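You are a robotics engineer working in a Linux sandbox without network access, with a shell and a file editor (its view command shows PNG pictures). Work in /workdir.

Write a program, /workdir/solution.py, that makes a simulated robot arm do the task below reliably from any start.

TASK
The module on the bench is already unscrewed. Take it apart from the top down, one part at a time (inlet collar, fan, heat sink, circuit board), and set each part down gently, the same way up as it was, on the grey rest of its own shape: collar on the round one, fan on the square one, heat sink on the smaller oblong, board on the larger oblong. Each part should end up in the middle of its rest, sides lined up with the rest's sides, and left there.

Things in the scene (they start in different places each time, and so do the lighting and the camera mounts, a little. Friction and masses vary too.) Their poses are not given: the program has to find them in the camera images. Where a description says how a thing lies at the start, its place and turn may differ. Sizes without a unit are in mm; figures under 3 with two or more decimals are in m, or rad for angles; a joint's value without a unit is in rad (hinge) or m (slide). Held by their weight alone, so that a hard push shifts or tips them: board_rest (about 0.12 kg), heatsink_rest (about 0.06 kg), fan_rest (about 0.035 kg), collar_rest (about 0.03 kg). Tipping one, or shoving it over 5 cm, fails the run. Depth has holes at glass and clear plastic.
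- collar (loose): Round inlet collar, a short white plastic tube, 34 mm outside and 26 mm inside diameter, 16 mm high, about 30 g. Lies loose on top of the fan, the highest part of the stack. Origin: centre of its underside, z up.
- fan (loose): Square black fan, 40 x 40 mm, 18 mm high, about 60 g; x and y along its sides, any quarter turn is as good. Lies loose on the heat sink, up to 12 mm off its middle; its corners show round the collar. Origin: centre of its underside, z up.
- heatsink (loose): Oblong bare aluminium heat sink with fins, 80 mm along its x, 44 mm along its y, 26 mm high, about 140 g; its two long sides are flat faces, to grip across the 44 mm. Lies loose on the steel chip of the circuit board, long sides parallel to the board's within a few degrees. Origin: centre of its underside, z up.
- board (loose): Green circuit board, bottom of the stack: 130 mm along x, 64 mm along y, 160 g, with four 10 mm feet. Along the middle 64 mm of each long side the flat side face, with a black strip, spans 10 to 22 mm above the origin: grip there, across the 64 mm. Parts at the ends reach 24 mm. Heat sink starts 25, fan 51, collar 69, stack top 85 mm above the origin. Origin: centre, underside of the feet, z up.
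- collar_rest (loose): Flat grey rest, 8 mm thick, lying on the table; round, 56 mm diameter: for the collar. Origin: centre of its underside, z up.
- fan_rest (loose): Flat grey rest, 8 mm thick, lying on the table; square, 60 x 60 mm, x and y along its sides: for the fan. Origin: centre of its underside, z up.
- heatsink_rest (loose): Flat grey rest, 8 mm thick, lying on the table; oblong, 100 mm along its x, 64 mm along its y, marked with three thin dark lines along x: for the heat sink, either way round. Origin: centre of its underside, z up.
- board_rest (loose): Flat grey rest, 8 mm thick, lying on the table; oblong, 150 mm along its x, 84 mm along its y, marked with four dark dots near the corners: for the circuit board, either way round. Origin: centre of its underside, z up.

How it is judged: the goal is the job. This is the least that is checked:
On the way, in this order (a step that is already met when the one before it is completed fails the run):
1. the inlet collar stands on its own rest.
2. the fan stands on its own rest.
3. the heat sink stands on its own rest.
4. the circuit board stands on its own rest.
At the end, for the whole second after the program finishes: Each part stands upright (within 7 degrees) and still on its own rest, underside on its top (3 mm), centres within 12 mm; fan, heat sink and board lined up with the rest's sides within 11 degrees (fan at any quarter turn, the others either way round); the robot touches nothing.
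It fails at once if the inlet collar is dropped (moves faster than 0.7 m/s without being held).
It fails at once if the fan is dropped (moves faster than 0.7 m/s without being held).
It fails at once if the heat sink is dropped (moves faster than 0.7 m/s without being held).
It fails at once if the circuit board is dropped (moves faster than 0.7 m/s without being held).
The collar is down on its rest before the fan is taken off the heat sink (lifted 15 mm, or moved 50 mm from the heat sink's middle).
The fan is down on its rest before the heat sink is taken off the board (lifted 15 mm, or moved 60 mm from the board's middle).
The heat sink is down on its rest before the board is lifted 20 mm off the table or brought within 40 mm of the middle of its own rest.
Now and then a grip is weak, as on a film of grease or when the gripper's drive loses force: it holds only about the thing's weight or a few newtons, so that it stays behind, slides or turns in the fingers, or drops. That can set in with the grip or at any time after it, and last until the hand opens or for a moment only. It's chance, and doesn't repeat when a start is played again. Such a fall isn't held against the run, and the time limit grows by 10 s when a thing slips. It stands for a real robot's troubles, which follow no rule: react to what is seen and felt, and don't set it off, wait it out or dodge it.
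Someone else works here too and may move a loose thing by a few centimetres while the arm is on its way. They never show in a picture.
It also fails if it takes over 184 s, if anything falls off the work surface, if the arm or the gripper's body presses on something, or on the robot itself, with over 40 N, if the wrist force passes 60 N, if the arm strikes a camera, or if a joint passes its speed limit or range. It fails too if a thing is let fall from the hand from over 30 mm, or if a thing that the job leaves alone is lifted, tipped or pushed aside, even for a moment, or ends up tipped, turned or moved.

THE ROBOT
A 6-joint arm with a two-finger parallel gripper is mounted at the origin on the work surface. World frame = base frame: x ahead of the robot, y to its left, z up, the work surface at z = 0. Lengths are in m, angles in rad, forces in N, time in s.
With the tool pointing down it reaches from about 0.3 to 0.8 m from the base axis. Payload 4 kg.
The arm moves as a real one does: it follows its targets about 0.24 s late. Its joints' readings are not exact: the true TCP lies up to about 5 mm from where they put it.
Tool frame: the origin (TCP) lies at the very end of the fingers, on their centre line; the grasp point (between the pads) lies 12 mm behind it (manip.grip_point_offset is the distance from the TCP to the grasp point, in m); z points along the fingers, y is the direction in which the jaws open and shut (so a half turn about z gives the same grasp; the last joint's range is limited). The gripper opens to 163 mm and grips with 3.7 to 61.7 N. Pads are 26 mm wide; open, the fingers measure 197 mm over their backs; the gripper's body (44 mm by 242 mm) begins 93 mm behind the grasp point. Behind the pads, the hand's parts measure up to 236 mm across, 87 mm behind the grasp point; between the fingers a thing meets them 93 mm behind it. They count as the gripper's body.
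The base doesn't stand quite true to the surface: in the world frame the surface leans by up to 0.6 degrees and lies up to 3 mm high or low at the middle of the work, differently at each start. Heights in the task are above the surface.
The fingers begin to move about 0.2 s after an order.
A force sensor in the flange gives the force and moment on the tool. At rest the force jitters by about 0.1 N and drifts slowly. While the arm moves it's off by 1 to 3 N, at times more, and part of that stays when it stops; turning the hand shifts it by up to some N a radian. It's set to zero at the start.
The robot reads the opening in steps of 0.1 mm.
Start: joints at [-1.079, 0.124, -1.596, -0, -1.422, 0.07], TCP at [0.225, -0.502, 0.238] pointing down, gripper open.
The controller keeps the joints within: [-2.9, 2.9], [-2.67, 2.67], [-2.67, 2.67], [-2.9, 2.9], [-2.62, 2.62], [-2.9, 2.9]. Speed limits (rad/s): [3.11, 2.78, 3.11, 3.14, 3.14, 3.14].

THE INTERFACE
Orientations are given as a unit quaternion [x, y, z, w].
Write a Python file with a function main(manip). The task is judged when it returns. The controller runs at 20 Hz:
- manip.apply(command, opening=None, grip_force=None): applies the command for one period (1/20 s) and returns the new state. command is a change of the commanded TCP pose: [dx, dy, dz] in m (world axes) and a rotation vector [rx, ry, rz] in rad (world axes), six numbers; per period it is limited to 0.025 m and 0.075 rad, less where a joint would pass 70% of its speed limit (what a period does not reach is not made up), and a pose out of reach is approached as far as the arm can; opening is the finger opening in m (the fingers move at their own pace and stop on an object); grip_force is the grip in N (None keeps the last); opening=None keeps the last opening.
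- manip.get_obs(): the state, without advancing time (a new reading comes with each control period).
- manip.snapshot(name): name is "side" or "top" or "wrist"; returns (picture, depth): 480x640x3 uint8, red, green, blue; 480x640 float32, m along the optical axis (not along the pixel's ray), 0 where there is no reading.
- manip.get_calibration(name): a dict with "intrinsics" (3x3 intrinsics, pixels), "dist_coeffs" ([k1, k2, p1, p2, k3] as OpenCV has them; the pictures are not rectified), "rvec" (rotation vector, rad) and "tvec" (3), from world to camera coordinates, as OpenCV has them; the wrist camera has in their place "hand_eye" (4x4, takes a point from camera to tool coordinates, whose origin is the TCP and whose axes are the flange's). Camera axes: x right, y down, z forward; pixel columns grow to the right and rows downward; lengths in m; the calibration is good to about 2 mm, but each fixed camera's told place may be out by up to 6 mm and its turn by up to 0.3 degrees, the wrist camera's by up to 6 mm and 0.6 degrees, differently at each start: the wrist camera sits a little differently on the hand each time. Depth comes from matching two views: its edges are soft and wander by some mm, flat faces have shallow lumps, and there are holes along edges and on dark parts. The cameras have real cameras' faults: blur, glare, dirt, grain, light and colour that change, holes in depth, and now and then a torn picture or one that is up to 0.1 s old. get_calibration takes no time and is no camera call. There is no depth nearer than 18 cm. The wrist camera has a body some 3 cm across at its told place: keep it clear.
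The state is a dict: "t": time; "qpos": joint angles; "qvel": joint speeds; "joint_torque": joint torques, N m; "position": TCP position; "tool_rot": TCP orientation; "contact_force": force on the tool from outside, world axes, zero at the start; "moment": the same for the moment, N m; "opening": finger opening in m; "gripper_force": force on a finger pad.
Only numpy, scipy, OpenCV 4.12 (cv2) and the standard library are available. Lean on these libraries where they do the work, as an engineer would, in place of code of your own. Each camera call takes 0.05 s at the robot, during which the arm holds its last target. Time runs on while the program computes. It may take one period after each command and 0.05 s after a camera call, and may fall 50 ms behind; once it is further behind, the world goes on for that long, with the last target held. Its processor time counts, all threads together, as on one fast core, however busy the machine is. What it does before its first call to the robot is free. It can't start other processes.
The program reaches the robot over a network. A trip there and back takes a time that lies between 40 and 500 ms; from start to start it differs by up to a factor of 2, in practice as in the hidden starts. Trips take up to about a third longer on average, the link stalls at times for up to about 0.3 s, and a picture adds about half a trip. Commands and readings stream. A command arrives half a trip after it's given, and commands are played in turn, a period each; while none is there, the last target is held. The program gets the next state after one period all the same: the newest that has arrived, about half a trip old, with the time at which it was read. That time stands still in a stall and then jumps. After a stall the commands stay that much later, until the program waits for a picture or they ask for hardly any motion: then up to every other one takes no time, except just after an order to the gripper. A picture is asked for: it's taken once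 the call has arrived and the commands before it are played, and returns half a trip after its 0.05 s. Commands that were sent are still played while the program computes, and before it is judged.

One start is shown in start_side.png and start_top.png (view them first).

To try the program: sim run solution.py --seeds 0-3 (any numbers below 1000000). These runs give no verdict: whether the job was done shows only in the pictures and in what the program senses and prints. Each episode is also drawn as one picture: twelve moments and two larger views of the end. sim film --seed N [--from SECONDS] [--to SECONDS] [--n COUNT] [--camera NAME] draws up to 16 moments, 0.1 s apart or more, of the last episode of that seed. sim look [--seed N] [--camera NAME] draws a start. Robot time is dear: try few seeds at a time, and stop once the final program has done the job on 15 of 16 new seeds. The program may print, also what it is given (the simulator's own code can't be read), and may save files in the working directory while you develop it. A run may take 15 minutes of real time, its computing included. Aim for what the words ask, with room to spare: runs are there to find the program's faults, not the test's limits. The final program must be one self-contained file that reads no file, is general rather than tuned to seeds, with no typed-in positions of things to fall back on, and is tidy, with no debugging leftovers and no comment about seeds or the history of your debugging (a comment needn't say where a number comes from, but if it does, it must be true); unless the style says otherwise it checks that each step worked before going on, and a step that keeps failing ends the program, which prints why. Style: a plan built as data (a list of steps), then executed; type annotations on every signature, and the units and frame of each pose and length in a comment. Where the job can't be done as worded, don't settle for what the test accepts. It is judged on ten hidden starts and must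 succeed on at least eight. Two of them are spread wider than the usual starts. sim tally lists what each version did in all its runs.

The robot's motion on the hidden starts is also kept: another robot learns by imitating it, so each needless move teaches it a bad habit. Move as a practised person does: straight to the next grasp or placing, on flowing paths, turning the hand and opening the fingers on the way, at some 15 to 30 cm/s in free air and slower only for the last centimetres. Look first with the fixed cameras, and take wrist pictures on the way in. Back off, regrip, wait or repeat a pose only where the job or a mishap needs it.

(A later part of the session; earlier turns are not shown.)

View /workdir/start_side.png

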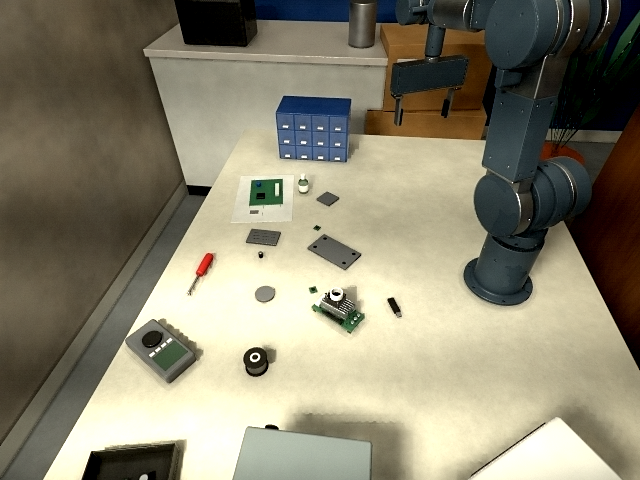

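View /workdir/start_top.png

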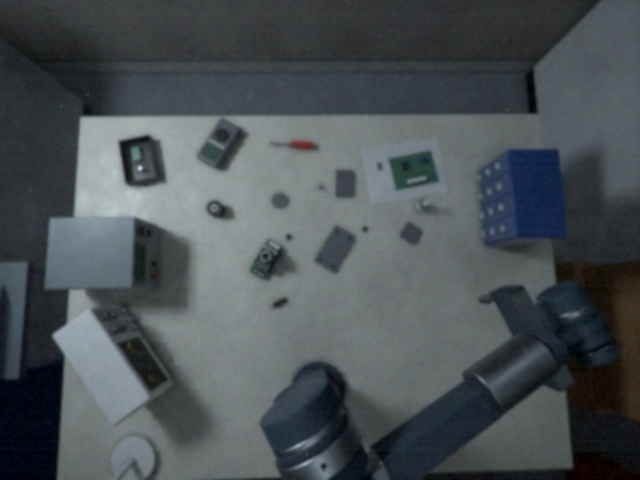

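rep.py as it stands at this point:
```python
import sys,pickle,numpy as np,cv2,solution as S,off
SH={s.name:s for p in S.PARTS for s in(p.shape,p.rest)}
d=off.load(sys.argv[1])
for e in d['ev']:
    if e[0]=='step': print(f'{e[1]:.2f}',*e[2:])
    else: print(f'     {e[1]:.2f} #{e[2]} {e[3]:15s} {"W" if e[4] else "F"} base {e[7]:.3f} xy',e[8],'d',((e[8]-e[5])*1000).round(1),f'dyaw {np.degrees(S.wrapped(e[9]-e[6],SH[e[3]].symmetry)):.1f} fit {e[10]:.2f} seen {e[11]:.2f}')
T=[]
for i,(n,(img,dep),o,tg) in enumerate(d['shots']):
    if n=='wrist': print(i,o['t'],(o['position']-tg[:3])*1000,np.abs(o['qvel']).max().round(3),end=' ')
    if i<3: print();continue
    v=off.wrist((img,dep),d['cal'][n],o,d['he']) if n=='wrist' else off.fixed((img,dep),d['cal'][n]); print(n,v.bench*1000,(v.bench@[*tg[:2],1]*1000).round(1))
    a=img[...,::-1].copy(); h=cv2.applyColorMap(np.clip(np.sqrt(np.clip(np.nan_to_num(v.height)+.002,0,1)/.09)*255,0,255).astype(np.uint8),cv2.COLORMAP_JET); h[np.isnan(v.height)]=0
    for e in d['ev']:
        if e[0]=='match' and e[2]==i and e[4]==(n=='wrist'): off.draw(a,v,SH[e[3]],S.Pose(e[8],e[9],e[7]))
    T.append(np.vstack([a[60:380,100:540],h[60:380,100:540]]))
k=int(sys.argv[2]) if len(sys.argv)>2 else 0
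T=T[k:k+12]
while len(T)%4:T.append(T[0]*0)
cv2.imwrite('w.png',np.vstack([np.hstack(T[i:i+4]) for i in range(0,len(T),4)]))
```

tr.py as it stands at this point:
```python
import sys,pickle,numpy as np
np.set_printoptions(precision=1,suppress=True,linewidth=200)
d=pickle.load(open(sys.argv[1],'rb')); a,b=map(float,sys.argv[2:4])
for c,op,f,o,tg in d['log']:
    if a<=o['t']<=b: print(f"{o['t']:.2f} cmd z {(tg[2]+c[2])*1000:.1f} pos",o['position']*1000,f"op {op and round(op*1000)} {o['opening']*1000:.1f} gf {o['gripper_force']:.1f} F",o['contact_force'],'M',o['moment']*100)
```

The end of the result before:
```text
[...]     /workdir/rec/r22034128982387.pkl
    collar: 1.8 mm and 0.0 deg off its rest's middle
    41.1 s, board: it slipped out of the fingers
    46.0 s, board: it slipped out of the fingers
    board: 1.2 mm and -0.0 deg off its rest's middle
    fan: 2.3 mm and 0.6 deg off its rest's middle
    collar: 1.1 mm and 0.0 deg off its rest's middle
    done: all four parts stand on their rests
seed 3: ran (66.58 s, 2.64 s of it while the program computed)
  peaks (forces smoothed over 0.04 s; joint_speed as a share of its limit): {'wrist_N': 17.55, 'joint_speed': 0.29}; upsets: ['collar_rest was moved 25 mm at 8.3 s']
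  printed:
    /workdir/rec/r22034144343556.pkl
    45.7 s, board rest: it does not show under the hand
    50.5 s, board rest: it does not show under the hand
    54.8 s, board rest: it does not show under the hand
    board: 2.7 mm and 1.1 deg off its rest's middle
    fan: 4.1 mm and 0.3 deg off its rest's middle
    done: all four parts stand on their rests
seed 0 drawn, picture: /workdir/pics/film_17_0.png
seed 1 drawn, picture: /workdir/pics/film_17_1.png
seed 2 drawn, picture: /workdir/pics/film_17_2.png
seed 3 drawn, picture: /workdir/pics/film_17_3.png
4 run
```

```bash
cd /workdir; python3 rep.py rec/r22034144343556.pkl 7 | awk '$1>33 || /wrist/'; python3 tr.py rec/r22034128385117.pkl 36.4 37.9;echo; python3 tr.py rec/r22034128982387.pkl 39.9 41.3; echo; python3 tr.py rec/r22034128982387.pkl 44.4 46.1
```

View /workdir/w.png

```text
     34.52 #11 heat sink rest  W base 0.000 xy [ 0.671 -0.022] d [-2.9 11.2] dyaw -3.3 fit 0.93 seen 0.06
34.52 561 set_down heat sink
37.32 617 reach board
     40.36 #12 board           W base 0.000 xy [ 0.409 -0.178] d [-1.6 -0.4] dyaw -0.6 fit 0.93 seen 0.60
     40.44 #12 board rest      W base 0.000 xy [0.393 0.023] d [-29.8 -59.6] dyaw -70.1 fit 0.38 seen 0.00
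40.44 669 confirm heat sink
     40.44 #12 heat sink rest  W base 0.000 xy [ 0.68 -0.06] d [  8.8 -37.4] dyaw -2.0 fit 0.41 seen 0.00
     40.88 #13 heat sink rest  F base 0.000 xy [ 0.676 -0.032] d [ 4.3 -9.6] dyaw 4.3 fit 0.45 seen 0.60
     41.31 #14 heat sink rest  F base 0.000 xy [ 0.677 -0.032] d [  6. -10.] dyaw 2.5 fit 0.86 seen 0.47
     41.31 #14 heat sink       F base 0.008 xy [ 0.673 -0.029] d [-4.1  3.2] dyaw 0.8 fit 0.85 seen 0.43
41.31 669 grasp board
43.17 706 carry board
     45.71 #15 board rest      W base 0.000 xy [0.421 0.09 ] d [-1.2  7.2] dyaw -1.7 fit 0.89 seen 0.02
45.71 748 find_rest board
     46.15 #16 board rest      F base 0.000 xy [0.426 0.085] d [3.6 2.4] dyaw -0.1 fit 0.86 seen 0.20
     47.74 #17 board rest      W base 0.000 xy [0.42  0.087] d [-2.   4.5] dyaw -2.0 fit 0.95 seen 0.13
     50.49 #20 board rest      W base 0.000 xy [0.421 0.087] d [-0.5  2.3] dyaw -1.6 fit 0.90 seen 0.02
50.49 794 find_rest board
     52.08 #21 board rest      W base 0.000 xy [0.421 0.087] d [-0.9  2.8] dyaw -1.9 fit 0.95 seen 0.13
     54.83 #24 board rest      W base 0.000 xy [0.421 0.087] d [-1.3  4.1] dyaw -0.8 fit 0.89 seen 0.02
54.83 840 find_rest board
     56.42 #25 board rest      W base 0.000 xy [0.421 0.087] d [-1.6  4.7] dyaw -0.9 fit 0.95 seen 0.13
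     59.21 #28 board rest      W base 0.000 xy [0.421 0.086] d [-4.   4.7] dyaw 0.2 fit 0.89 seen 0.02
59.21 886 set_down board
62.00 942 withdraw board
63.90 971 confirm board
     63.90 #29 board rest      W base 0.000 xy [0.421 0.088] d [0.4 2. ] dyaw -0.9 fit 0.96 seen 0.63
     63.90 #29 board           W base 0.008 xy [0.419 0.087] d [-2.4 -1.3] dyaw 1.1 fit 0.95 seen 0.60
63.90 971 confirm heat sink
     63.96 #29 heat sink rest  W base 0.000 xy [ 0.665 -0.033] d [ -6.5 -10.2] dyaw -7.8 fit 0.41 seen 0.00
     64.41 #30 heat sink rest  F base 0.000 xy [ 0.674 -0.033] d [  2.3 -10.5] dyaw -2.8 fit 0.24 seen 0.59
     64.84 #31 heat sink rest  F base 0.000 xy [ 0.678 -0.033] d [  6.2 -10.7] dyaw 2.2 fit 0.77 seen 0.53
     64.84 #31 heat sink       F base 0.008 xy [ 0.675 -0.03 ] d [-2.3  3.1] dyaw -2.4 fit 0.80 seen 0.56
64.84 971 confirm fan
     64.84 #31 fan rest        W base 0.000 xy [0.636 0.169] d [-0.  -5.3] dyaw -0.9 fit 0.87 seen 0.65
     64.90 #31 fan             W base 0.008 xy [0.636 0.173] d [0.2 4.1] dyaw 0.3 fit 0.91 seen 0.54
64.90 971 confirm collar
     64.90 #31 collar rest     W base 0.000 xy [0.407 0.321] d [ 2.8 -2.2] dyaw 0.0 fit 0.88 seen 0.11
     64.90 #31 collar rest     F base 0.000 xy [0.403 0.317] d [-1.  -5.4] dyaw 0.0 fit 0.90 seen 0.58
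     64.90 #31 collar          F base 0.008 xy [0.405 0.319] d [1.9 2. ] dyaw 0.0 fit 0.44 seen 0.54
     64.90 #31 collar rest     F base 0.000 xy [0.379 0.336] d [-24.4  12.7] dyaw 0.0 fit 0.56 seen 0.06
3 4.8583 [-0.325 -1.343  1.103] 0.012 wrist [10.466  8.637 -8.21 ] -5.5
4 9.9583 [ 0.288 -1.499  1.316] 0.01 wrist [ 12.321   6.277 -10.074] -3.1
5 16.9583 [0.285 0.771 1.187] 0.015 wrist [12.942  6.22  -8.945] -4.7
side [10.626 -2.265 -5.285] -0.5
7 22.1917 [-0.031 -1.402  1.659] 0.017 wrist [10.307  7.587 -9.105] -1.3
8 28.7833 [0.859 0.396 0.895] 0.01 wrist [12.331  6.317 -8.932] -5.0
side [10.422 -2.432 -5.244] -0.5
top [ 9.386 -0.415 -8.939] -5.0
11 34.5167 [-0.114 -0.89   1.621] 0.017 wrist [ 2.419  7.275 -3.905] -2.6
12 40.3583 [0.864 0.139 0.739] 0.014 wrist [11.476  6.551 -9.24 ] -5.7
side [10.773 -2.083 -5.247] -0.5
top [ 9.104 -0.578 -8.919] -5.1
15 45.7083 [-0.06  -1.588  0.9  ] 0.014 wrist [ 6.388  7.757 -7.097] -3.8
side [11.085 -2.907 -5.228] -1.0
17 47.7417 [ 0.039 -0.678 -0.348] 0.013 wrist [ 7.184  7.876 -5.75 ] -2.4
top [ 9.343 -0.414 -8.985] -5.8
side [10.808 -2.729 -5.137] -1.7
20 50.4917 [ 0.727 -0.031  2.175] 0.014 wrist [ 6.071  7.724 -8.551] -5.4
21 52.0833 [-0.073 -0.789 -0.458] 0.013 wrist [ 7.532  8.002 -5.83 ] -2.3
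top [ 9.512 -0.069 -8.887] -5.6
side [10.73  -2.747 -5.146] -1.7
24 54.825 [ 0.716 -0.017  2.158] 0.013 wrist [ 5.863  7.779 -9.153] -6.1
25 56.4167 [-0.067 -0.785 -0.442] 0.012 wrist [ 7.565  8.128 -5.831] -2.3
top [ 9.657 -0.766 -9.06 ] -5.8
side [10.717 -2.634 -5.187] -1.7
28 59.2083 [ 0.755 -0.136  2.171] 0.013 wrist [ 6.011  7.694 -8.643] -5.5
29 63.9 [-0.117 -0.662 -0.267] 0.008 wrist [ 5.786  7.948 -4.238] -1.1
side [10.488 -2.466 -5.005] -0.8
top [ 9.135 -0.441 -8.775] -5.0
36.42 cmd z 5.1 pos [454.8  92.4   7.5] op 0.0 88.0 gf 0.0 F [-1.  -0.8  0.3] M [-1.6 -0.2 -0.7]
36.48 cmd z 5.1 pos [455.1  92.5   7. ] op 0.0 88.0 gf 0.0 F [-1.4 -0.6  0.1] M [-0.3  1.  -2. ]
36.53 cmd z 5.1 pos [455.2  92.5   6.7] op 0.0 88.0 gf 0.0 F [-1.5 -0.5  0.1] M [ 0.6  0.4 -2.4]
36.58 cmd z 5.1 pos [455.4  92.6   6.6] op 0.0 87.7 gf 0.0 F [-1.3 -0.8  0.1] M [-0.8  2.9 -2.2]
36.63 cmd z 5.1 pos [455.4  92.6   6.4] op 0.0 82.5 gf 0.0 F [-1.8 -0.6  0.1] M [ 0.   0.5 -1.6]
36.67 cmd z 5.1 pos [455.4  92.6   6.3] op 0.0 75.8 gf 0.0 F [-1.3 -0.8  0.2] M [ 0.1  1.7 -3. ]
36.73 cmd z 5.1 pos [455.4  92.6   6.1] op 0.0 65.1 gf 0.0 F [-1.7 -1.   0.6] M [-1.8  2.8 -1.9]
36.78 cmd z 5.1 pos [455.4  92.6   6.1] op 0.0 63.9 gf 22.0 F [-1.6 -1.1  6.5] M [-4.4  6.3 -2.6]
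36.83 cmd z 5.3 pos [455.4  92.6   6.1] op 0.0 63.9 gf 22.0 F [-1.9 -1.   7.4] M [-1.7  9.9 -0.7]
36.88 cmd z 6.1 pos [455.4  92.6   6.1] op 0.0 63.9 gf 22.0 F [-1.8 -1.   7.3] M [-1.   8.1 -2.8]
36.93 cmd z 8.1 pos [455.3  92.6   5.9] op 0.0 63.9 gf 10.4 F [-1.8 -0.8  0.8] M [-4.8 14.1 -1.1]
36.98 cmd z 11.7 pos [455.3  92.6   5.9] op 0.0 63.9 gf 7.0 F [-1.  -0.9  0.8] M [-3.   0.3 -1.6]
37.03 cmd z 17.0 pos [455.3  92.6   5.7] op 0.0 63.9 gf 6.7 F [-0.7 -0.9  0.8] M [ 0.2 -0.6 -2.1]
37.08 cmd z 24.1 pos [455.3  92.5   5.6] op 0.0 63.9 gf 6.7 F [-1.1 -0.9  0.8] M [-0.1 -0.9 -2.1]
37.13 cmd z 32.2 pos [455.2  92.5   5.6] op 0.0 63.9 gf 6.7 F [-1.1 -0.5  0.7] M [-0.3  0.4 -3.5]
37.17 cmd z 40.9 pos [455.2  92.5   5.6] op 0.0 63.9 gf 6.7 F [-0.8 -0.7  0.8] M [ 0.   0.  -2.2]
37.23 cmd z 49.0 pos [455.2  92.5   5.6] op 0.0 63.9 gf 6.7 F [-1.1 -0.5  0.1] M [ 1.5 -4.  -1.1]
37.28 cmd z 56.1 pos [454.3  92.3   6.3] op 0.0 63.9 gf 6.7 F [-1.3 -0.6 -0.9] M [ 0.5 -2.  -1.8]
37.33 cmd z 61.4 pos [453.   91.9   8.1] op 0.0 63.9 gf 6.7 F [-1.4 -0.2 -1.2] M [-0.2 -0.3 -3. ]
37.38 cmd z 65.0 pos [451.8  91.5  11.4] op 0.0 63.9 gf 6.7 F [-0.8  0.5 -1.5] M [ 0.5 -1.5 -2.6]
37.43 cmd z 67.0 pos [451.1  91.3  16.3] op 0.0 63.9 gf 6.7 F [-1.3 -0.3 -0.8] M [-0.4  3.5 -1.1]
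37.48 cmd z 67.8 pos [451.5  91.   22.9] op 0.0 57.4 gf 0.0 F [-1.   0.5 -1. ] M [ 6.   1.6 -1.3]
37.53 cmd z 68.4 pos [453.1  89.4  30.7] op 0.0 37.7 gf 0.0 F [-1.3  0.3 -0.2] M [ 6.5  2.1 -2.8]
37.58 cmd z 68.9 pos [455.3  86.2  38.8] op 0.0 18.1 gf 0.0 F [-1.2  1.   0.6] M [ 5.1 -0.5 -2.3]
37.63 cmd z 69.2 pos [457.4  81.   46.1] op 0.0 6.4 gf 0.0 F [-0.7  1.3  0.7] M [ 5.6 -0.4 -2.7]
37.68 cmd z 69.4 pos [459.5  73.9  52.4] op 0.0 2.2 gf 0.0 F [-0.9  1.   0.6] M [ 6.9  0.2 -2.8]
37.73 cmd z 69.4 pos [461.2  66.8  56.6] op 0.0 0.9 gf 0.0 F [-0.7  1.2  0.2] M [ 4.3  0.9 -0.4]
37.77 cmd z 69.3 pos [463.2  57.1  60.5] op 0.0 0.4 gf 0.0 F [-0.2  0.4 -0.5] M [ 1.7  0.5 -1.8]
37.83 cmd z 69.3 pos [465.4  45.3  63.7] op 0.0 0.4 gf 0.0 F [-0.5 -0.6  1. ] M [-0.2 -0.2 -2.1]
37.88 cmd z 69.0 pos [467.1  35.6  65.6] op 0.0 0.4 gf 0.0 F [ 0.3 -0.6  0.4] M [-2.3  0.5 -0.8]

39.91 cmd z 7.9 pos [503.6 229.5  10. ] op 0.0 88.0 gf 0.0 F [-0.3  0.8  0.1] M [-0.7 -0.1 -1.3]
39.95 cmd z 7.9 pos [503.7 229.5   9.9] op 0.0 88.0 gf 0.0 F [0.1 1.1 0.1] M [ 0.8 -0.5 -1.6]
40.01 cmd z 7.9 pos [503.7 229.5   9.7] op 0.0 82.5 gf 0.0 F [-0.1  1.   0.1] M [-0.6  0.5 -0.2]
40.06 cmd z 7.9 pos [503.7 229.5   9.5] op 0.0 74.4 gf 0.0 F [-0.3  1.   0.1] M [-0.2 -0.5 -1.7]
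40.11 cmd z 7.9 pos [503.6 229.4   9.3] op 0.0 65.1 gf 0.0 F [ 0.4  0.1 -0.2] M [-7.6 -4.6  1.9]
40.16 cmd z 7.9 pos [503.6 229.5   9.3] op 0.0 63.8 gf 22.0 F [-1.3  0.1  6.3] M [-11.2  26.2  -2.9]
40.21 cmd z 8.1 pos [503.6 229.5   9.3] op 0.0 63.8 gf 22.0 F [-1.4  0.1  6.3] M [-14.2  26.6  -0.3]
40.26 cmd z 8.9 pos [503.6 229.5   9.3] op 0.0 63.8 gf 22.0 F [-1.5 -0.1  6.7] M [-15.1  28.6  -0.4]
40.30 cmd z 10.9 pos [503.6 229.5   9.2] op 0.0 63.9 gf 17.2 F [-0.2  1.   1. ] M [ 2.3  3.7 -3.2]
40.36 cmd z 14.5 pos [503.6 229.5   9.2] op 0.0 63.9 gf 13.9 F [-0.1  0.9  1.4] M [ 3.7 -0.4 -3.2]
40.41 cmd z 20.0 pos [503.6 229.5   9.1] op 0.0 63.9 gf 13.7 F [0.  1.  1.3] M [ 7.2 -4.1 -1.9]
40.46 cmd z 27.2 pos [503.6 229.5   9. ] op 0.0 63.9 gf 13.6 F [0.5 1.4 1.1] M [10.6 -7.2 -2.4]
40.50 cmd z 35.5 pos [503.6 229.5   9. ] op 0.0 63.9 gf 13.6 F [0.4 1.2 0.9] M [ 9.4 -9.8 -1.3]
40.56 cmd z 44.3 pos [503.6 229.5   9. ] op 0.0 63.9 gf 13.6 F [0.4 1.  0.9] M [12.  -9.4 -1.6]
40.61 cmd z 52.6 pos [503.6 229.5   9. ] op 0.0 63.9 gf 13.6 F [ 0.4  1.1 -0.2] M [  7.6 -10.9   0.6]
40.66 cmd z 59.7 pos [502.9 229.1   9.4] op 0.0 63.9 gf 13.6 F [ 0.6  1.4 -2.3] M [ 2.6 -4.7 -0.6]
40.71 cmd z 65.2 pos [501.7 228.4  11.1] op 0.0 63.9 gf 13.6 F [ 0.2  1.  -1.7] M [ 3.  -3.8 -1.3]
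40.76 cmd z 68.9 pos [500.6 227.8  14.2] op 0.0 63.9 gf 13.6 F [ 0.3  1.8 -1.9] M [-0.1 -0.2  0.7]
40.80 cmd z 70.9 pos [500.  227.5  18.2] op 0.0 63.8 gf 13.6 F [ 0.1  1.4 -2.1] M [ 0.5  1.4 -0.3]
40.86 cmd z 71.7 pos [501. 228.  26.] op 0.0 49.6 gf 0.0 F [-0.1  0.5 -0.7] M [ 1.2  3.6 -1.6]
40.90 cmd z 72.3 pos [503.2 228.2  32.9] op 0.0 33.2 gf 0.0 F [-0.1  1.4 -0.8] M [ 1.5  5.5 -1.2]
40.96 cmd z 72.8 pos [508.6 227.6  43.1] op 0.0 11.9 gf 0.0 F [ 0.   1.4 -0.3] M [4.2 3.6 0.2]
41.01 cmd z 73.1 pos [515.  225.9  51.2] op 0.0 4.2 gf 0.0 F [-0.3  1.2  1. ] M [ 0.9  4.1 -1.5]
41.06 cmd z 73.3 pos [522.7 223.3  58.6] op 0.0 1.4 gf 0.0 F [-0.7  1.1  0.1] M [ 0.5  3.4 -0.6]
41.11 cmd z 73.3 pos [531.3 220.   64.8] op 0.0 0.4 gf 0.0 F [-0.8  0.9  0.5] M [ 0.4  2.4 -1.2]
41.16 cmd z 73.3 pos [540.4 216.   69.2] op 0.0 0.4 gf 0.0 F [-0.2  1.6  0.4] M [-0.8  0.2  0. ]
41.21 cmd z 73.2 pos [549.5 211.8  72.1] op 0.0 0.4 gf 0.0 F [0.  0.3 1.4] M [-1.8 -0.8  0.1]
41.25 cmd z 72.9 pos [556.6 208.3  73.6] op 0.0 0.4 gf 0.0 F [0.3 0.4 0.7] M [-2.7 -3.2 -0.6]
41.30 cmd z 72.4 pos [564.1 204.4  74.6] op 0.0 0.4 gf 0.0 F [0.4 0.5 0.2] M [-2.4 -2.6 -0.4]

44.40 cmd z 6.6 pos [494.8 222.3  18.7] op 88 88.0 gf 0.0 F [-0.4  1.  -0.1] M [-1.8 -0.1 -1.1]
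44.45 cmd z 6.6 pos [494.7 222.2  15.5] op 0.0 88.0 gf 0.0 F [-0.3  1.   0.2] M [-2.5  1.3  0.3]
44.50 cmd z 6.6 pos [494.7 222.1  13.1] op 0.0 88.0 gf 0.0 F [0.1 0.8 0.1] M [-2.4  1.5  1. ]
44.54 cmd z 6.6 pos [494.7 222.1  11.6] op 0.0 88.0 gf 0.0 F [-0.2  0.6 -0.3] M [-0.8  0.5 -0.5]
44.59 cmd z 6.6 pos [494.8 222.1  10.3] op 0.0 88.0 gf 0.0 F [0.2 1.2 0.3] M [-1.9  0.2  0.1]
44.65 cmd z 6.6 pos [495.  222.2   9.4] op 0.0 88.0 gf 0.0 F [ 0.   1.2 -0. ] M [-1.  -0.1  0.1]
44.70 cmd z 6.6 pos [495.2 222.3   9. ] op 0.0 88.0 gf 0.0 F [0.3 1.3 0. ] M [-2.1 -0.7 -1.8]
44.75 cmd z 6.6 pos [495.3 222.4   8.7] op 0.0 88.0 gf 0.0 F [0.1 1.2 0.3] M [-0.6  0.2 -1.1]
44.79 cmd z 6.6 pos [495.4 222.4   8.6] op 0.0 88.0 gf 0.0 F [0.3 1.4 0.4] M [-2.   0.3 -0.9]
44.84 cmd z 6.6 pos [495.4 222.4   8.4] op 0.0 83.7 gf 0.0 F [-0.1  1.   0.1] M [-1.7 -0.1 -0.4]
44.90 cmd z 6.6 pos [495.4 222.4   8.2] op 0.0 74.4 gf 0.0 F [-0.4  1.   0.3] M [-1.5  1.4 -1.2]
44.95 cmd z 6.6 pos [495.4 222.4   8. ] op 0.0 65.1 gf 0.1 F [1.5 3.3 0.1] M [ 24.8 -15.3  -0.9]
45.00 cmd z 6.6 pos [495.4 222.4   8. ] op 0.0 63.8 gf 22.0 F [-0.8  1.2  5.9] M [ 2.9 15.9 -0.3]
45.05 cmd z 6.7 pos [495.4 222.4   8. ] op 0.0 63.8 gf 22.0 F [-0.9  1.2  6.5] M [ 5.2 16.8 -0.7]
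45.09 cmd z 7.5 pos [495.4 222.4   8. ] op 0.0 63.8 gf 22.0 F [-0.9  1.3  6.7] M [ 4.7 15.7 -1.1]
45.15 cmd z 9.5 pos [495.4 222.4   7.9] op 0.0 63.9 gf 13.9 F [-0.4  1.1  1.3] M [ 6.4 -2.6 -1.8]
45.19 cmd z 13.2 pos [495.4 222.4   7.8] op 0.0 63.9 gf 9.6 F [0.1 1.  1.2] M [ 8.  -7.9 -0.9]
45.24 cmd z 18.6 pos [495.4 222.4   7.7] op 0.0 63.9 gf 9.0 F [-0.2  1.   1.2] M [ 6.2 -4.1  1.2]
45.30 cmd z 25.8 pos [495.4 222.4   7.6] op 0.0 63.9 gf 8.9 F [0.2 1.3 1.2] M [10.9 -7.3 -1.6]
45.35 cmd z 34.1 pos [495.3 222.4   7.6] op 0.0 63.9 gf 8.9 F [0.1 1.1 1. ] M [ 8.2 -8.5 -1.1]
45.39 cmd z 42.8 pos [495.4 222.4   7.6] op 0.0 63.9 gf 8.9 F [0.2 1.4 0.9] M [ 8.2 -7.9 -0.5]
45.45 cmd z 51.2 pos [495.3 222.4   7.6] op 0.0 63.9 gf 8.9 F [ 0.6  1.3 -0.1] M [  7.  -10.4   0.1]
45.50 cmd z 58.3 pos [494.7 222.    8.1] op 0.0 63.9 gf 8.9 F [ 0.   1.  -1.6] M [ 6.  -6.6 -1. ]
45.55 cmd z 63.7 pos [493.4 221.3   9.8] op 0.0 63.9 gf 8.9 F [ 0.7  0.4 -1.6] M [ 3.8 -2.4 -0.7]
45.60 cmd z 67.4 pos [492.3 220.6  13. ] op 0.0 63.9 gf 8.9 F [-0.   0.6 -2.1] M [ 4.7 -1.2  0.8]
45.65 cmd z 69.4 pos [491.9 220.   17.9] op 0.0 63.8 gf 8.9 F [-0.6  0.6 -1.9] M [ 2.6  2.6 -0.7]
45.70 cmd z 70.2 pos [493.3 219.7  24.7] op 0.0 53.4 gf 0.0 F [-0.7  0.6 -0.6] M [-2.1  6.4 -1.1]
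45.74 cmd z 70.8 pos [495.8 219.5  31.5] op 0.0 37.0 gf 0.0 F [-0.5  0.7 -1.2] M [ 0.4  3.6 -0.1]
45.80 cmd z 71.3 pos [501.5 218.8  41.6] op 0.0 14.5 gf 0.0 F [-2.1  1.7 -0.1] M [ 1.7  5.6 -2.5]
45.85 cmd z 71.6 pos [508.  217.4  49.7] op 0.0 5.1 gf 0.0 F [-1.4  1.2 -0. ] M [ 4.7  2.5 -1.5]
45.90 cmd z 71.8 pos [516.  215.3  57.2] op 0.0 1.7 gf 0.0 F [-1.2  0.4  0.5] M [ 2.   3.6 -0.7]
45.95 cmd z 71.8 pos [524.9 212.5  63.4] op 0.0 0.6 gf 0.0 F [-0.4  1.1  0.3] M [ 1.5  3.5 -0.4]
46.00 cmd z 72.0 pos [534.5 209.   67.8] op 0.0 0.4 gf 0.0 F [-0.   0.4  0.8] M [-0.1  1.6  0.4]
46.05 cmd z 72.8 pos [544.  205.2  70.7] op 0.0 0.4 gf 0.0 F [-0.2  0.5  0.4] M [-0.1 -0.6  2.6]
46.10 cmd z 74.9 pos [552.8 201.4  72.3] op 0.0 0.4 gf 0.0 F [-0.   1.5  0.8] M [-3.5 -3.8 -1.2]
```

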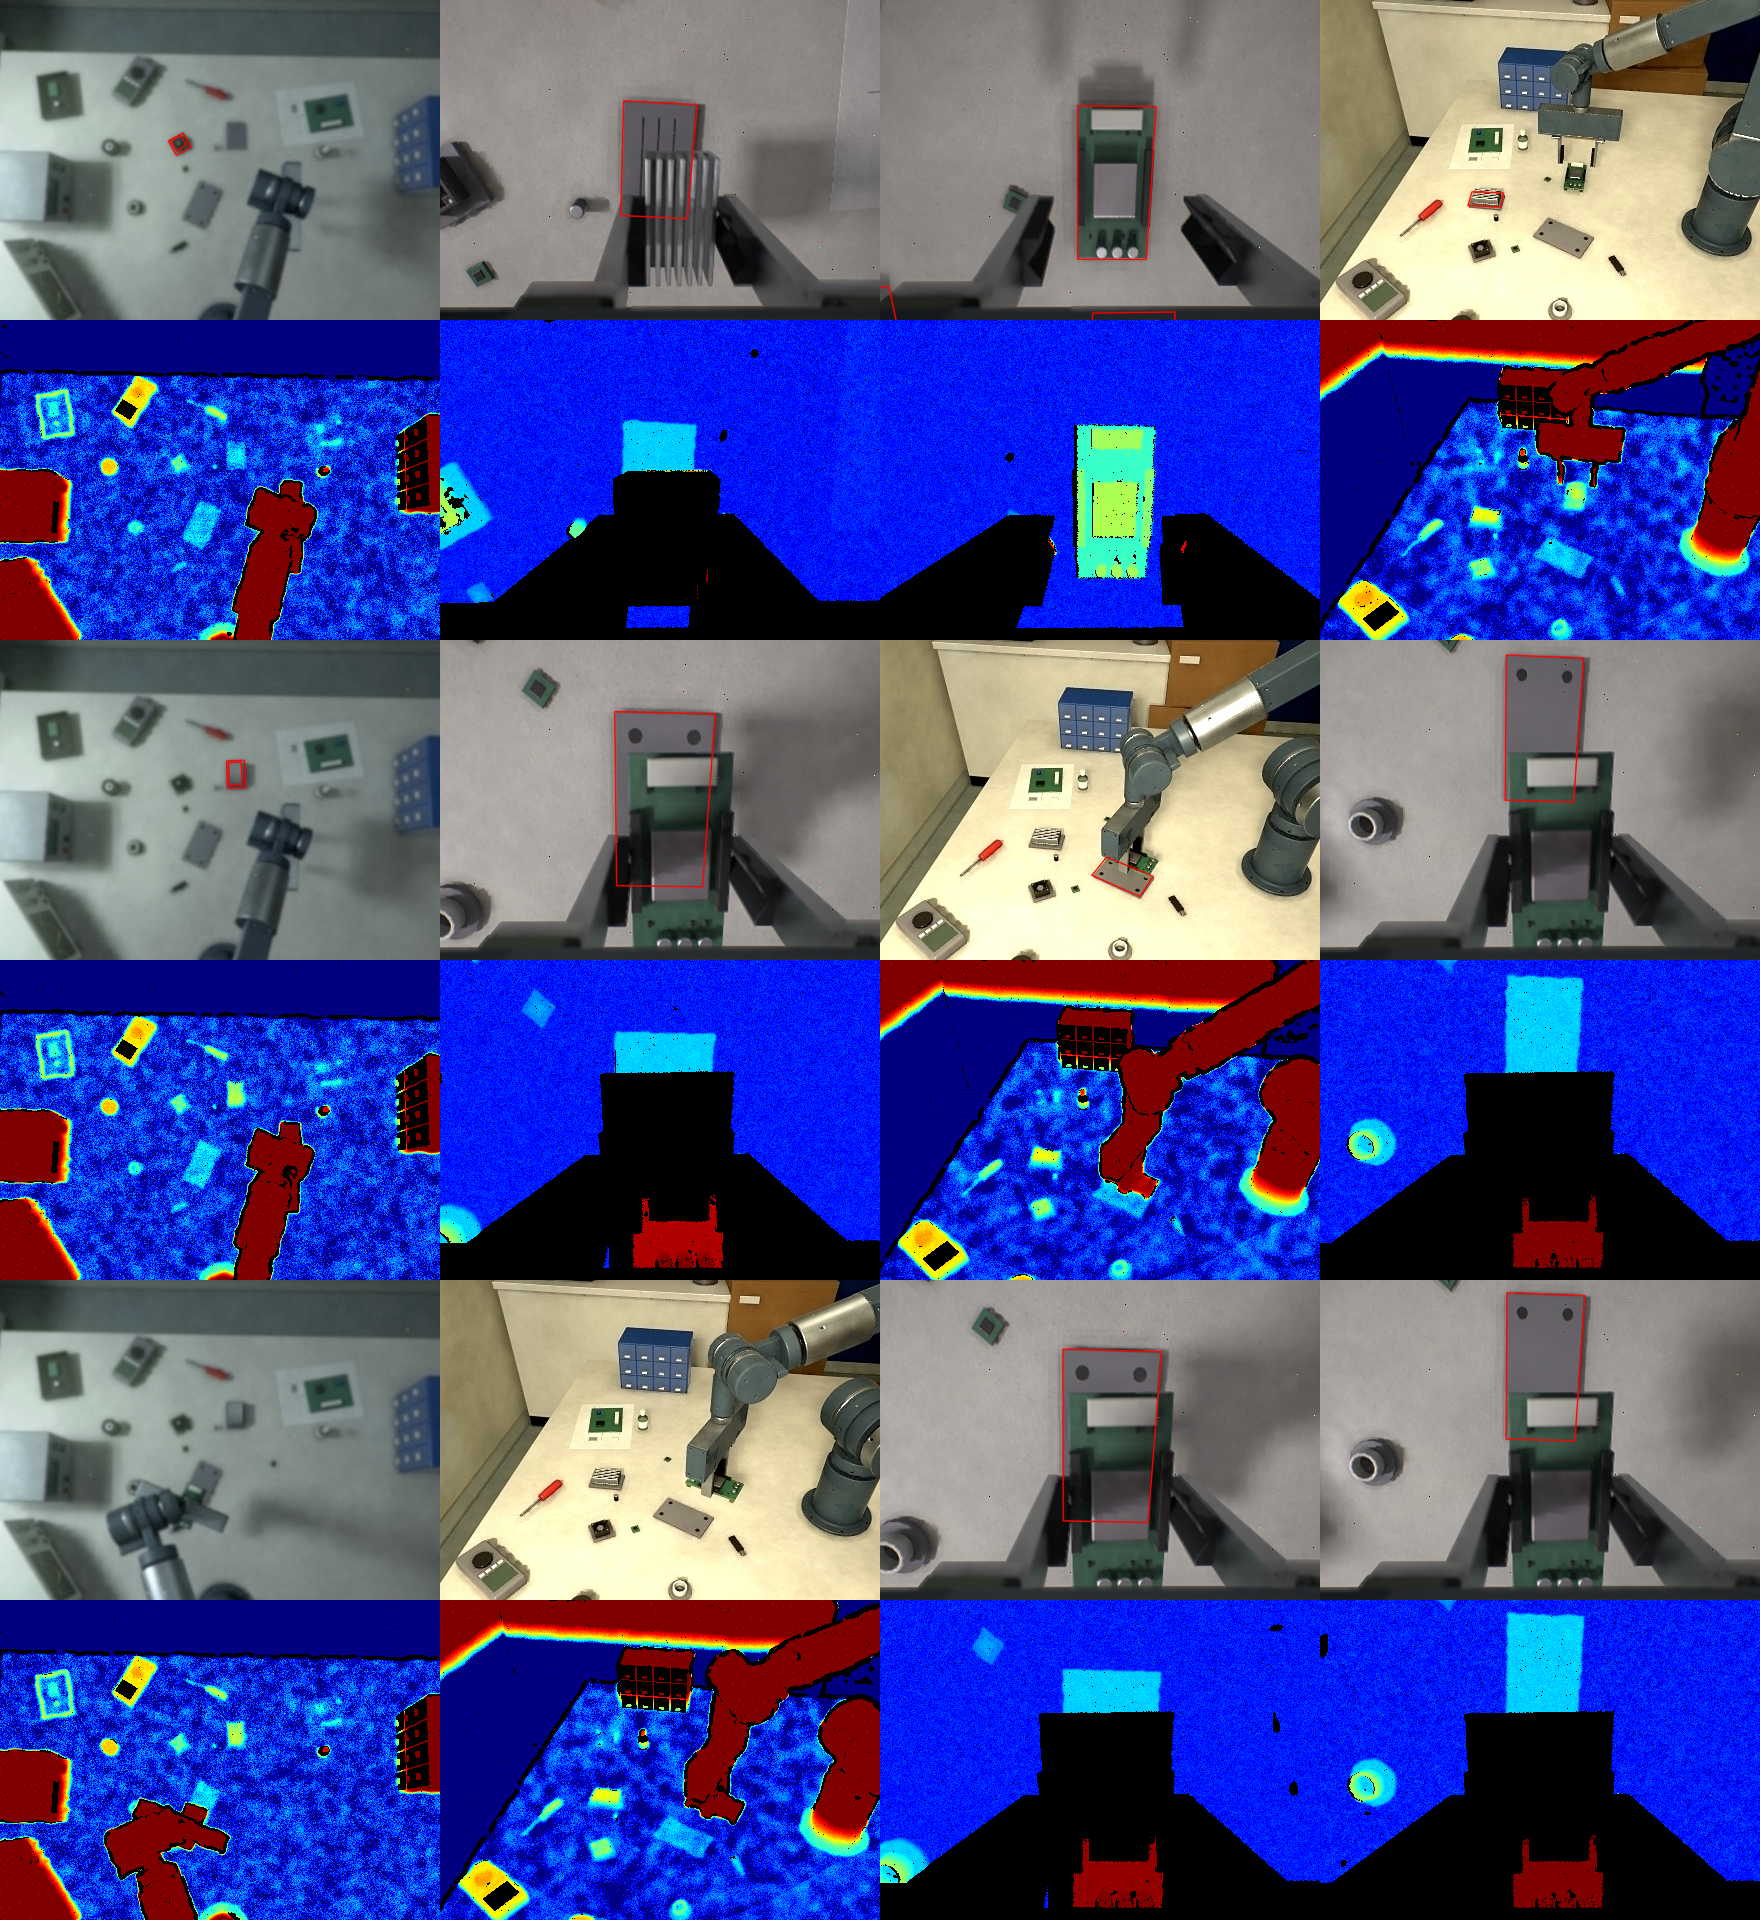

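```bash
cd /workdir; cat > st.py <<'E'
import sys,pickle,numpy as np
for f in sys.argv[1:]:
    d=pickle.load(open(f,'rb')); E=[e for e in d['ev'] if e[0]=='step']; L=d['log']; r=[]
    for a,b in zip(E,E[1:]):
        if a[3]=='set_down':
            seg=L[a[2]:b[2]+2]; F=np.array([l[3]['contact_force'][2] for l in seg]); F-=F[:8].mean(); z=np.array([l[3]['position'][2] for l in seg]); c=np.array([l[4][2] for l in seg]); t=np.array([l[3]['t'] for l in seg])
            k=np.argmax(F>2); r.append(f"{a[4][:4]} F{F.max():.0f} pen{(z[k]-c[:-2].min())*1000:.1f} v{(z[k-3]-z[k-1])/.1*1000:.0f} T{b[1]-a[1]:.1f}")
    print(f[-10:],' | '.join(r))
E
python3 st.py rec/r22034*;  python3 tr.py rec/r22034096287679.pkl 10.4 12.8
```

```text
287679.pkl coll F8 pen1.4 v10 T2.4 | fan F16 pen2.0 v0 T3.3 | heat F22 pen2.2 v3 T3.8 | boar F16 pen1.9 v1 T3.5
385117.pkl coll F5 pen0.7 v5 T2.5 | fan F14 pen1.5 v2 T3.4 | heat F4 pen1.0 v10 T2.6 | boar F10 pen1.6 v17 T2.5
982387.pkl coll F10 pen1.5 v12 T2.4 | fan F5 pen1.2 v-0 T2.5 | heat F17 pen2.1 v3 T3.7 | boar F11 pen2.1 v2 T3.6
343556.pkl coll F18 pen2.3 v3 T3.7 | fan F14 pen2.3 v2 T3.6 | heat F8 pen1.6 v12 T2.8 | boar F15 pen1.6 v12 T2.8
10.42 cmd z 56.4 pos [596.5 -16.7  70.2] op 0.0 33.3 gf 12.0 F [-0.3  0.3  0.1] M [ 1.   0.5 -0.1]
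10.47 cmd z 52.1 pos [596.6 -17.   70.2] op 0.0 33.3 gf 12.0 F [0.1 0.8 0. ] M [2.4 0.2 1.4]
10.52 cmd z 47.8 pos [596.8 -17.5  70. ] op 0.0 33.3 gf 12.0 F [-0.3  0.7 -0.2] M [ 3.8  0.9 -0. ]
10.57 cmd z 43.5 pos [597.2 -18.5  69.5] op 0.0 33.3 gf 12.0 F [-0.4  0.3 -0. ] M [3.1 1.6 0.5]
10.62 cmd z 39.3 pos [597.8 -20.1  68.6] op 0.0 33.3 gf 12.0 F [-0.2  0.4  0.2] M [ 4.5  1.8 -1.5]
10.67 cmd z 35.3 pos [598.5 -22.3  67.1] op 0.0 33.3 gf 12.0 F [0.4 0.2 0.6] M [1.1 0.2 0.2]
10.72 cmd z 31.7 pos [599.3 -24.8  65. ] op 0.0 33.3 gf 12.0 F [-0.2  0.1  1. ] M [-0.   0.3  0.9]
10.77 cmd z 28.6 pos [600.1 -27.4  62.1] op 0.0 33.3 gf 12.0 F [-0.7  0.1  0.4] M [-1.3  1.   0.3]
10.82 cmd z 26.1 pos [600.6 -29.7  58.6] op 0.0 33.3 gf 12.0 F [-0.4 -0.5  0.1] M [-2.1 -0.2 -0.9]
10.87 cmd z 24.4 pos [600.9 -31.6  54.8] op 0.0 33.3 gf 12.0 F [-0.7 -0.2 -0.3] M [-1.   2.5  0.6]
10.92 cmd z 23.2 pos [601.5 -32.9  51.1] op 0.0 33.3 gf 12.0 F [ 0.3 -0.1 -0.6] M [-0.1  2.8 -0.7]
10.97 cmd z 22.4 pos [602.3 -33.7  47.6] op 0.0 33.3 gf 12.0 F [ 0.   0.3 -0.5] M [-1.3 -1.4 -0.5]
11.02 cmd z 21.6 pos [603.1 -34.3  44.3] op 0.0 33.3 gf 12.0 F [ 0.1 -0.2 -0.4] M [-0.2  1.4 -1. ]
11.07 cmd z 20.8 pos [603.8 -34.6  41. ] op 0.0 33.3 gf 12.0 F [ 0.2  0.2 -0.5] M [-1.9 -0.3 -0.9]
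11.12 cmd z 20.0 pos [603.8 -34.8  37.6] op 0.0 33.3 gf 12.0 F [-0.7 -0.5 -0.5] M [-1.5  0.5 -0.9]
11.17 cmd z 19.2 pos [603.3 -34.9  34.3] op 0.0 33.3 gf 12.0 F [-0.9  0.2 -0.7] M [ 2.2  1.2 -0. ]
11.22 cmd z 18.4 pos [602.7 -35.   31.3] op 0.0 33.3 gf 12.0 F [-0.8  0.5 -1.5] M [-1.5  2.9  0.2]
11.27 cmd z 17.6 pos [602.2 -35.   28.8] op 0.0 33.3 gf 12.0 F [-0.6  0.1 -0.4] M [-0.3  3.  -0.8]
11.32 cmd z 16.8 pos [602.  -35.1  26.9] op 0.0 33.3 gf 12.0 F [-0.7 -0.3 -0.6] M [0.8 3.  0.1]
11.37 cmd z 16.0 pos [602.  -35.1  25.5] op 0.0 33.3 gf 12.0 F [-0.7  0.  -0.3] M [-1.3  2.3  1.1]
11.42 cmd z 15.2 pos [602.1 -35.2  24.3] op 0.0 33.3 gf 12.0 F [-0.3 -0.4 -0.6] M [1.1 1.2 1.7]
11.47 cmd z 14.5 pos [602.2 -35.2  23.4] op 0.0 33.3 gf 12.0 F [-0.4  0.1 -0.8] M [ 1.2  1.  -0.6]
11.52 cmd z 14.0 pos [602.2 -35.3  22.5] op 0.0 33.3 gf 12.0 F [-0.2  0.2 -0.4] M [1.9 1.3 0.5]
11.57 cmd z 13.7 pos [602.2 -35.3  21.5] op 0.0 33.3 gf 12.0 F [-0.1  0.4 -0.3] M [1.6 1.4 1. ]
11.62 cmd z 13.7 pos [602.2 -35.3  20.6] op 0.0 33.3 gf 12.0 F [-0.4  0.2 -0.2] M [-0.5  2.4  0.2]
11.67 cmd z 13.7 pos [602.1 -35.3  19.6] op 0.0 33.3 gf 12.0 F [-0.3 -0.2  0. ] M [0.5 1.9 1.6]
11.72 cmd z 13.7 pos [602.  -35.3  18.7] op 0.0 33.3 gf 12.0 F [-0.1  0.  -0.2] M [ 1.1 -0.7  0.6]
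11.77 cmd z 13.7 pos [601.9 -35.3  17.8] op 0.0 33.3 gf 12.0 F [-0.1 -0.2 -0.2] M [ 0.9 -1.2  0. ]
11.82 cmd z 13.7 pos [601.9 -35.3  17. ] op 0.0 33.3 gf 12.0 F [ 0.1 -0.1 -0.5] M [-0.1 -1.3  0.4]
11.87 cmd z 13.7 pos [601.8 -35.3  16.3] op 0.0 33.3 gf 12.0 F [-0.4 -0.1 -0.3] M [ 1.3  1.4 -0.5]
11.92 cmd z 13.7 pos [601.8 -35.3  15.7] op 0.0 33.3 gf 12.0 F [ 0.5  0.  -0.3] M [0.3 0.2 0.1]
11.97 cmd z 13.7 pos [601.7 -35.4  15.3] op 0.0 33.3 gf 12.0 F [ 0.2  0.3 -0.5] M [ 1.  -0.5 -1.8]
12.02 cmd z 13.7 pos [601.8 -35.4  15.1] op 0.0 33.3 gf 12.0 F [-0.5  0.1  2.8] M [ 0.2 17.6 -0.5]
12.07 cmd z 13.7 pos [601.8 -35.4  15. ] op 50 33.3 gf 12.0 F [-0.2 -0.1  4.3] M [ 1.9 15.9  0.6]
12.12 cmd z 13.7 pos [601.8 -35.4  15. ] op 50 33.3 gf 12.0 F [-1.1  0.3  4.5] M [ 3.6 33.  -1.1]
12.17 cmd z 13.7 pos [601.8 -35.4  15. ] op 50 33.3 gf 12.0 F [-1.3  0.1  4.5] M [-0.3 30.7 -0.3]
12.22 cmd z 13.7 pos [601.9 -35.4  15. ] op 50 33.3 gf 12.0 F [-1.5  0.3  4.5] M [-1.5 31.8  0.8]
12.27 cmd z 13.7 pos [602.  -35.4  15. ] op 50 33.3 gf 12.0 F [-1.5 -0.3  4.6] M [ 0.4 31.3  0.1]
12.32 cmd z 13.7 pos [602.  -35.4  15. ] op 50 33.3 gf 12.0 F [-1.5  0.2  5.7] M [ 0.1 35.4 -1. ]
12.37 cmd z 13.7 pos [602.  -35.4  15. ] op 50 33.3 gf 12.0 F [-1.4  0.2  7.6] M [ 0.3 36.8  0.5]
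12.42 cmd z 13.7 pos [602.  -35.4  15. ] op 50 33.3 gf 12.0 F [-1.7  0.2  7.4] M [ 1.4 35.3 -0.1]
12.47 cmd z 13.7 pos [602.  -35.4  14.8] op 50 35.7 gf 0.0 F [-0.6  0.5 -0.4] M [-0.8  5.   0.2]
12.52 cmd z 13.7 pos [602.1 -35.4  14.6] op 50 42.8 gf 0.0 F [ 0.3  0.3 -0.5] M [ 0.5  0.5 -1.8]
12.57 cmd z 13.8 pos [601.9 -35.4  14.4] op 50 47.4 gf 0.0 F [ 0.1  0.5 -0.2] M [ 0.2 -0.7  1.2]
12.62 cmd z 14.7 pos [601.8 -35.4  14.2] op 50 49.2 gf 0.0 F [0.3 0.2 0.2] M [0.3 0.1 0.3]
12.67 cmd z 16.9 pos [601.8 -35.4  14.1] op 50 49.7 gf 0.0 F [-0.2  0.   0. ] M [ 1.5 -1.5  1.9]
12.72 cmd z 20.8 pos [601.8 -35.4  14.1] op 50 49.9 gf 0.0 F [ 0.1  0.4 -0.3] M [ 0.5 -1.3  1. ]
12.77 cmd z 26.8 pos [601.8 -35.4  14.1] op 50 50.0 gf 0.0 F [0.2 0.  0.1] M [ 0.8 -0.8  1.4]
```

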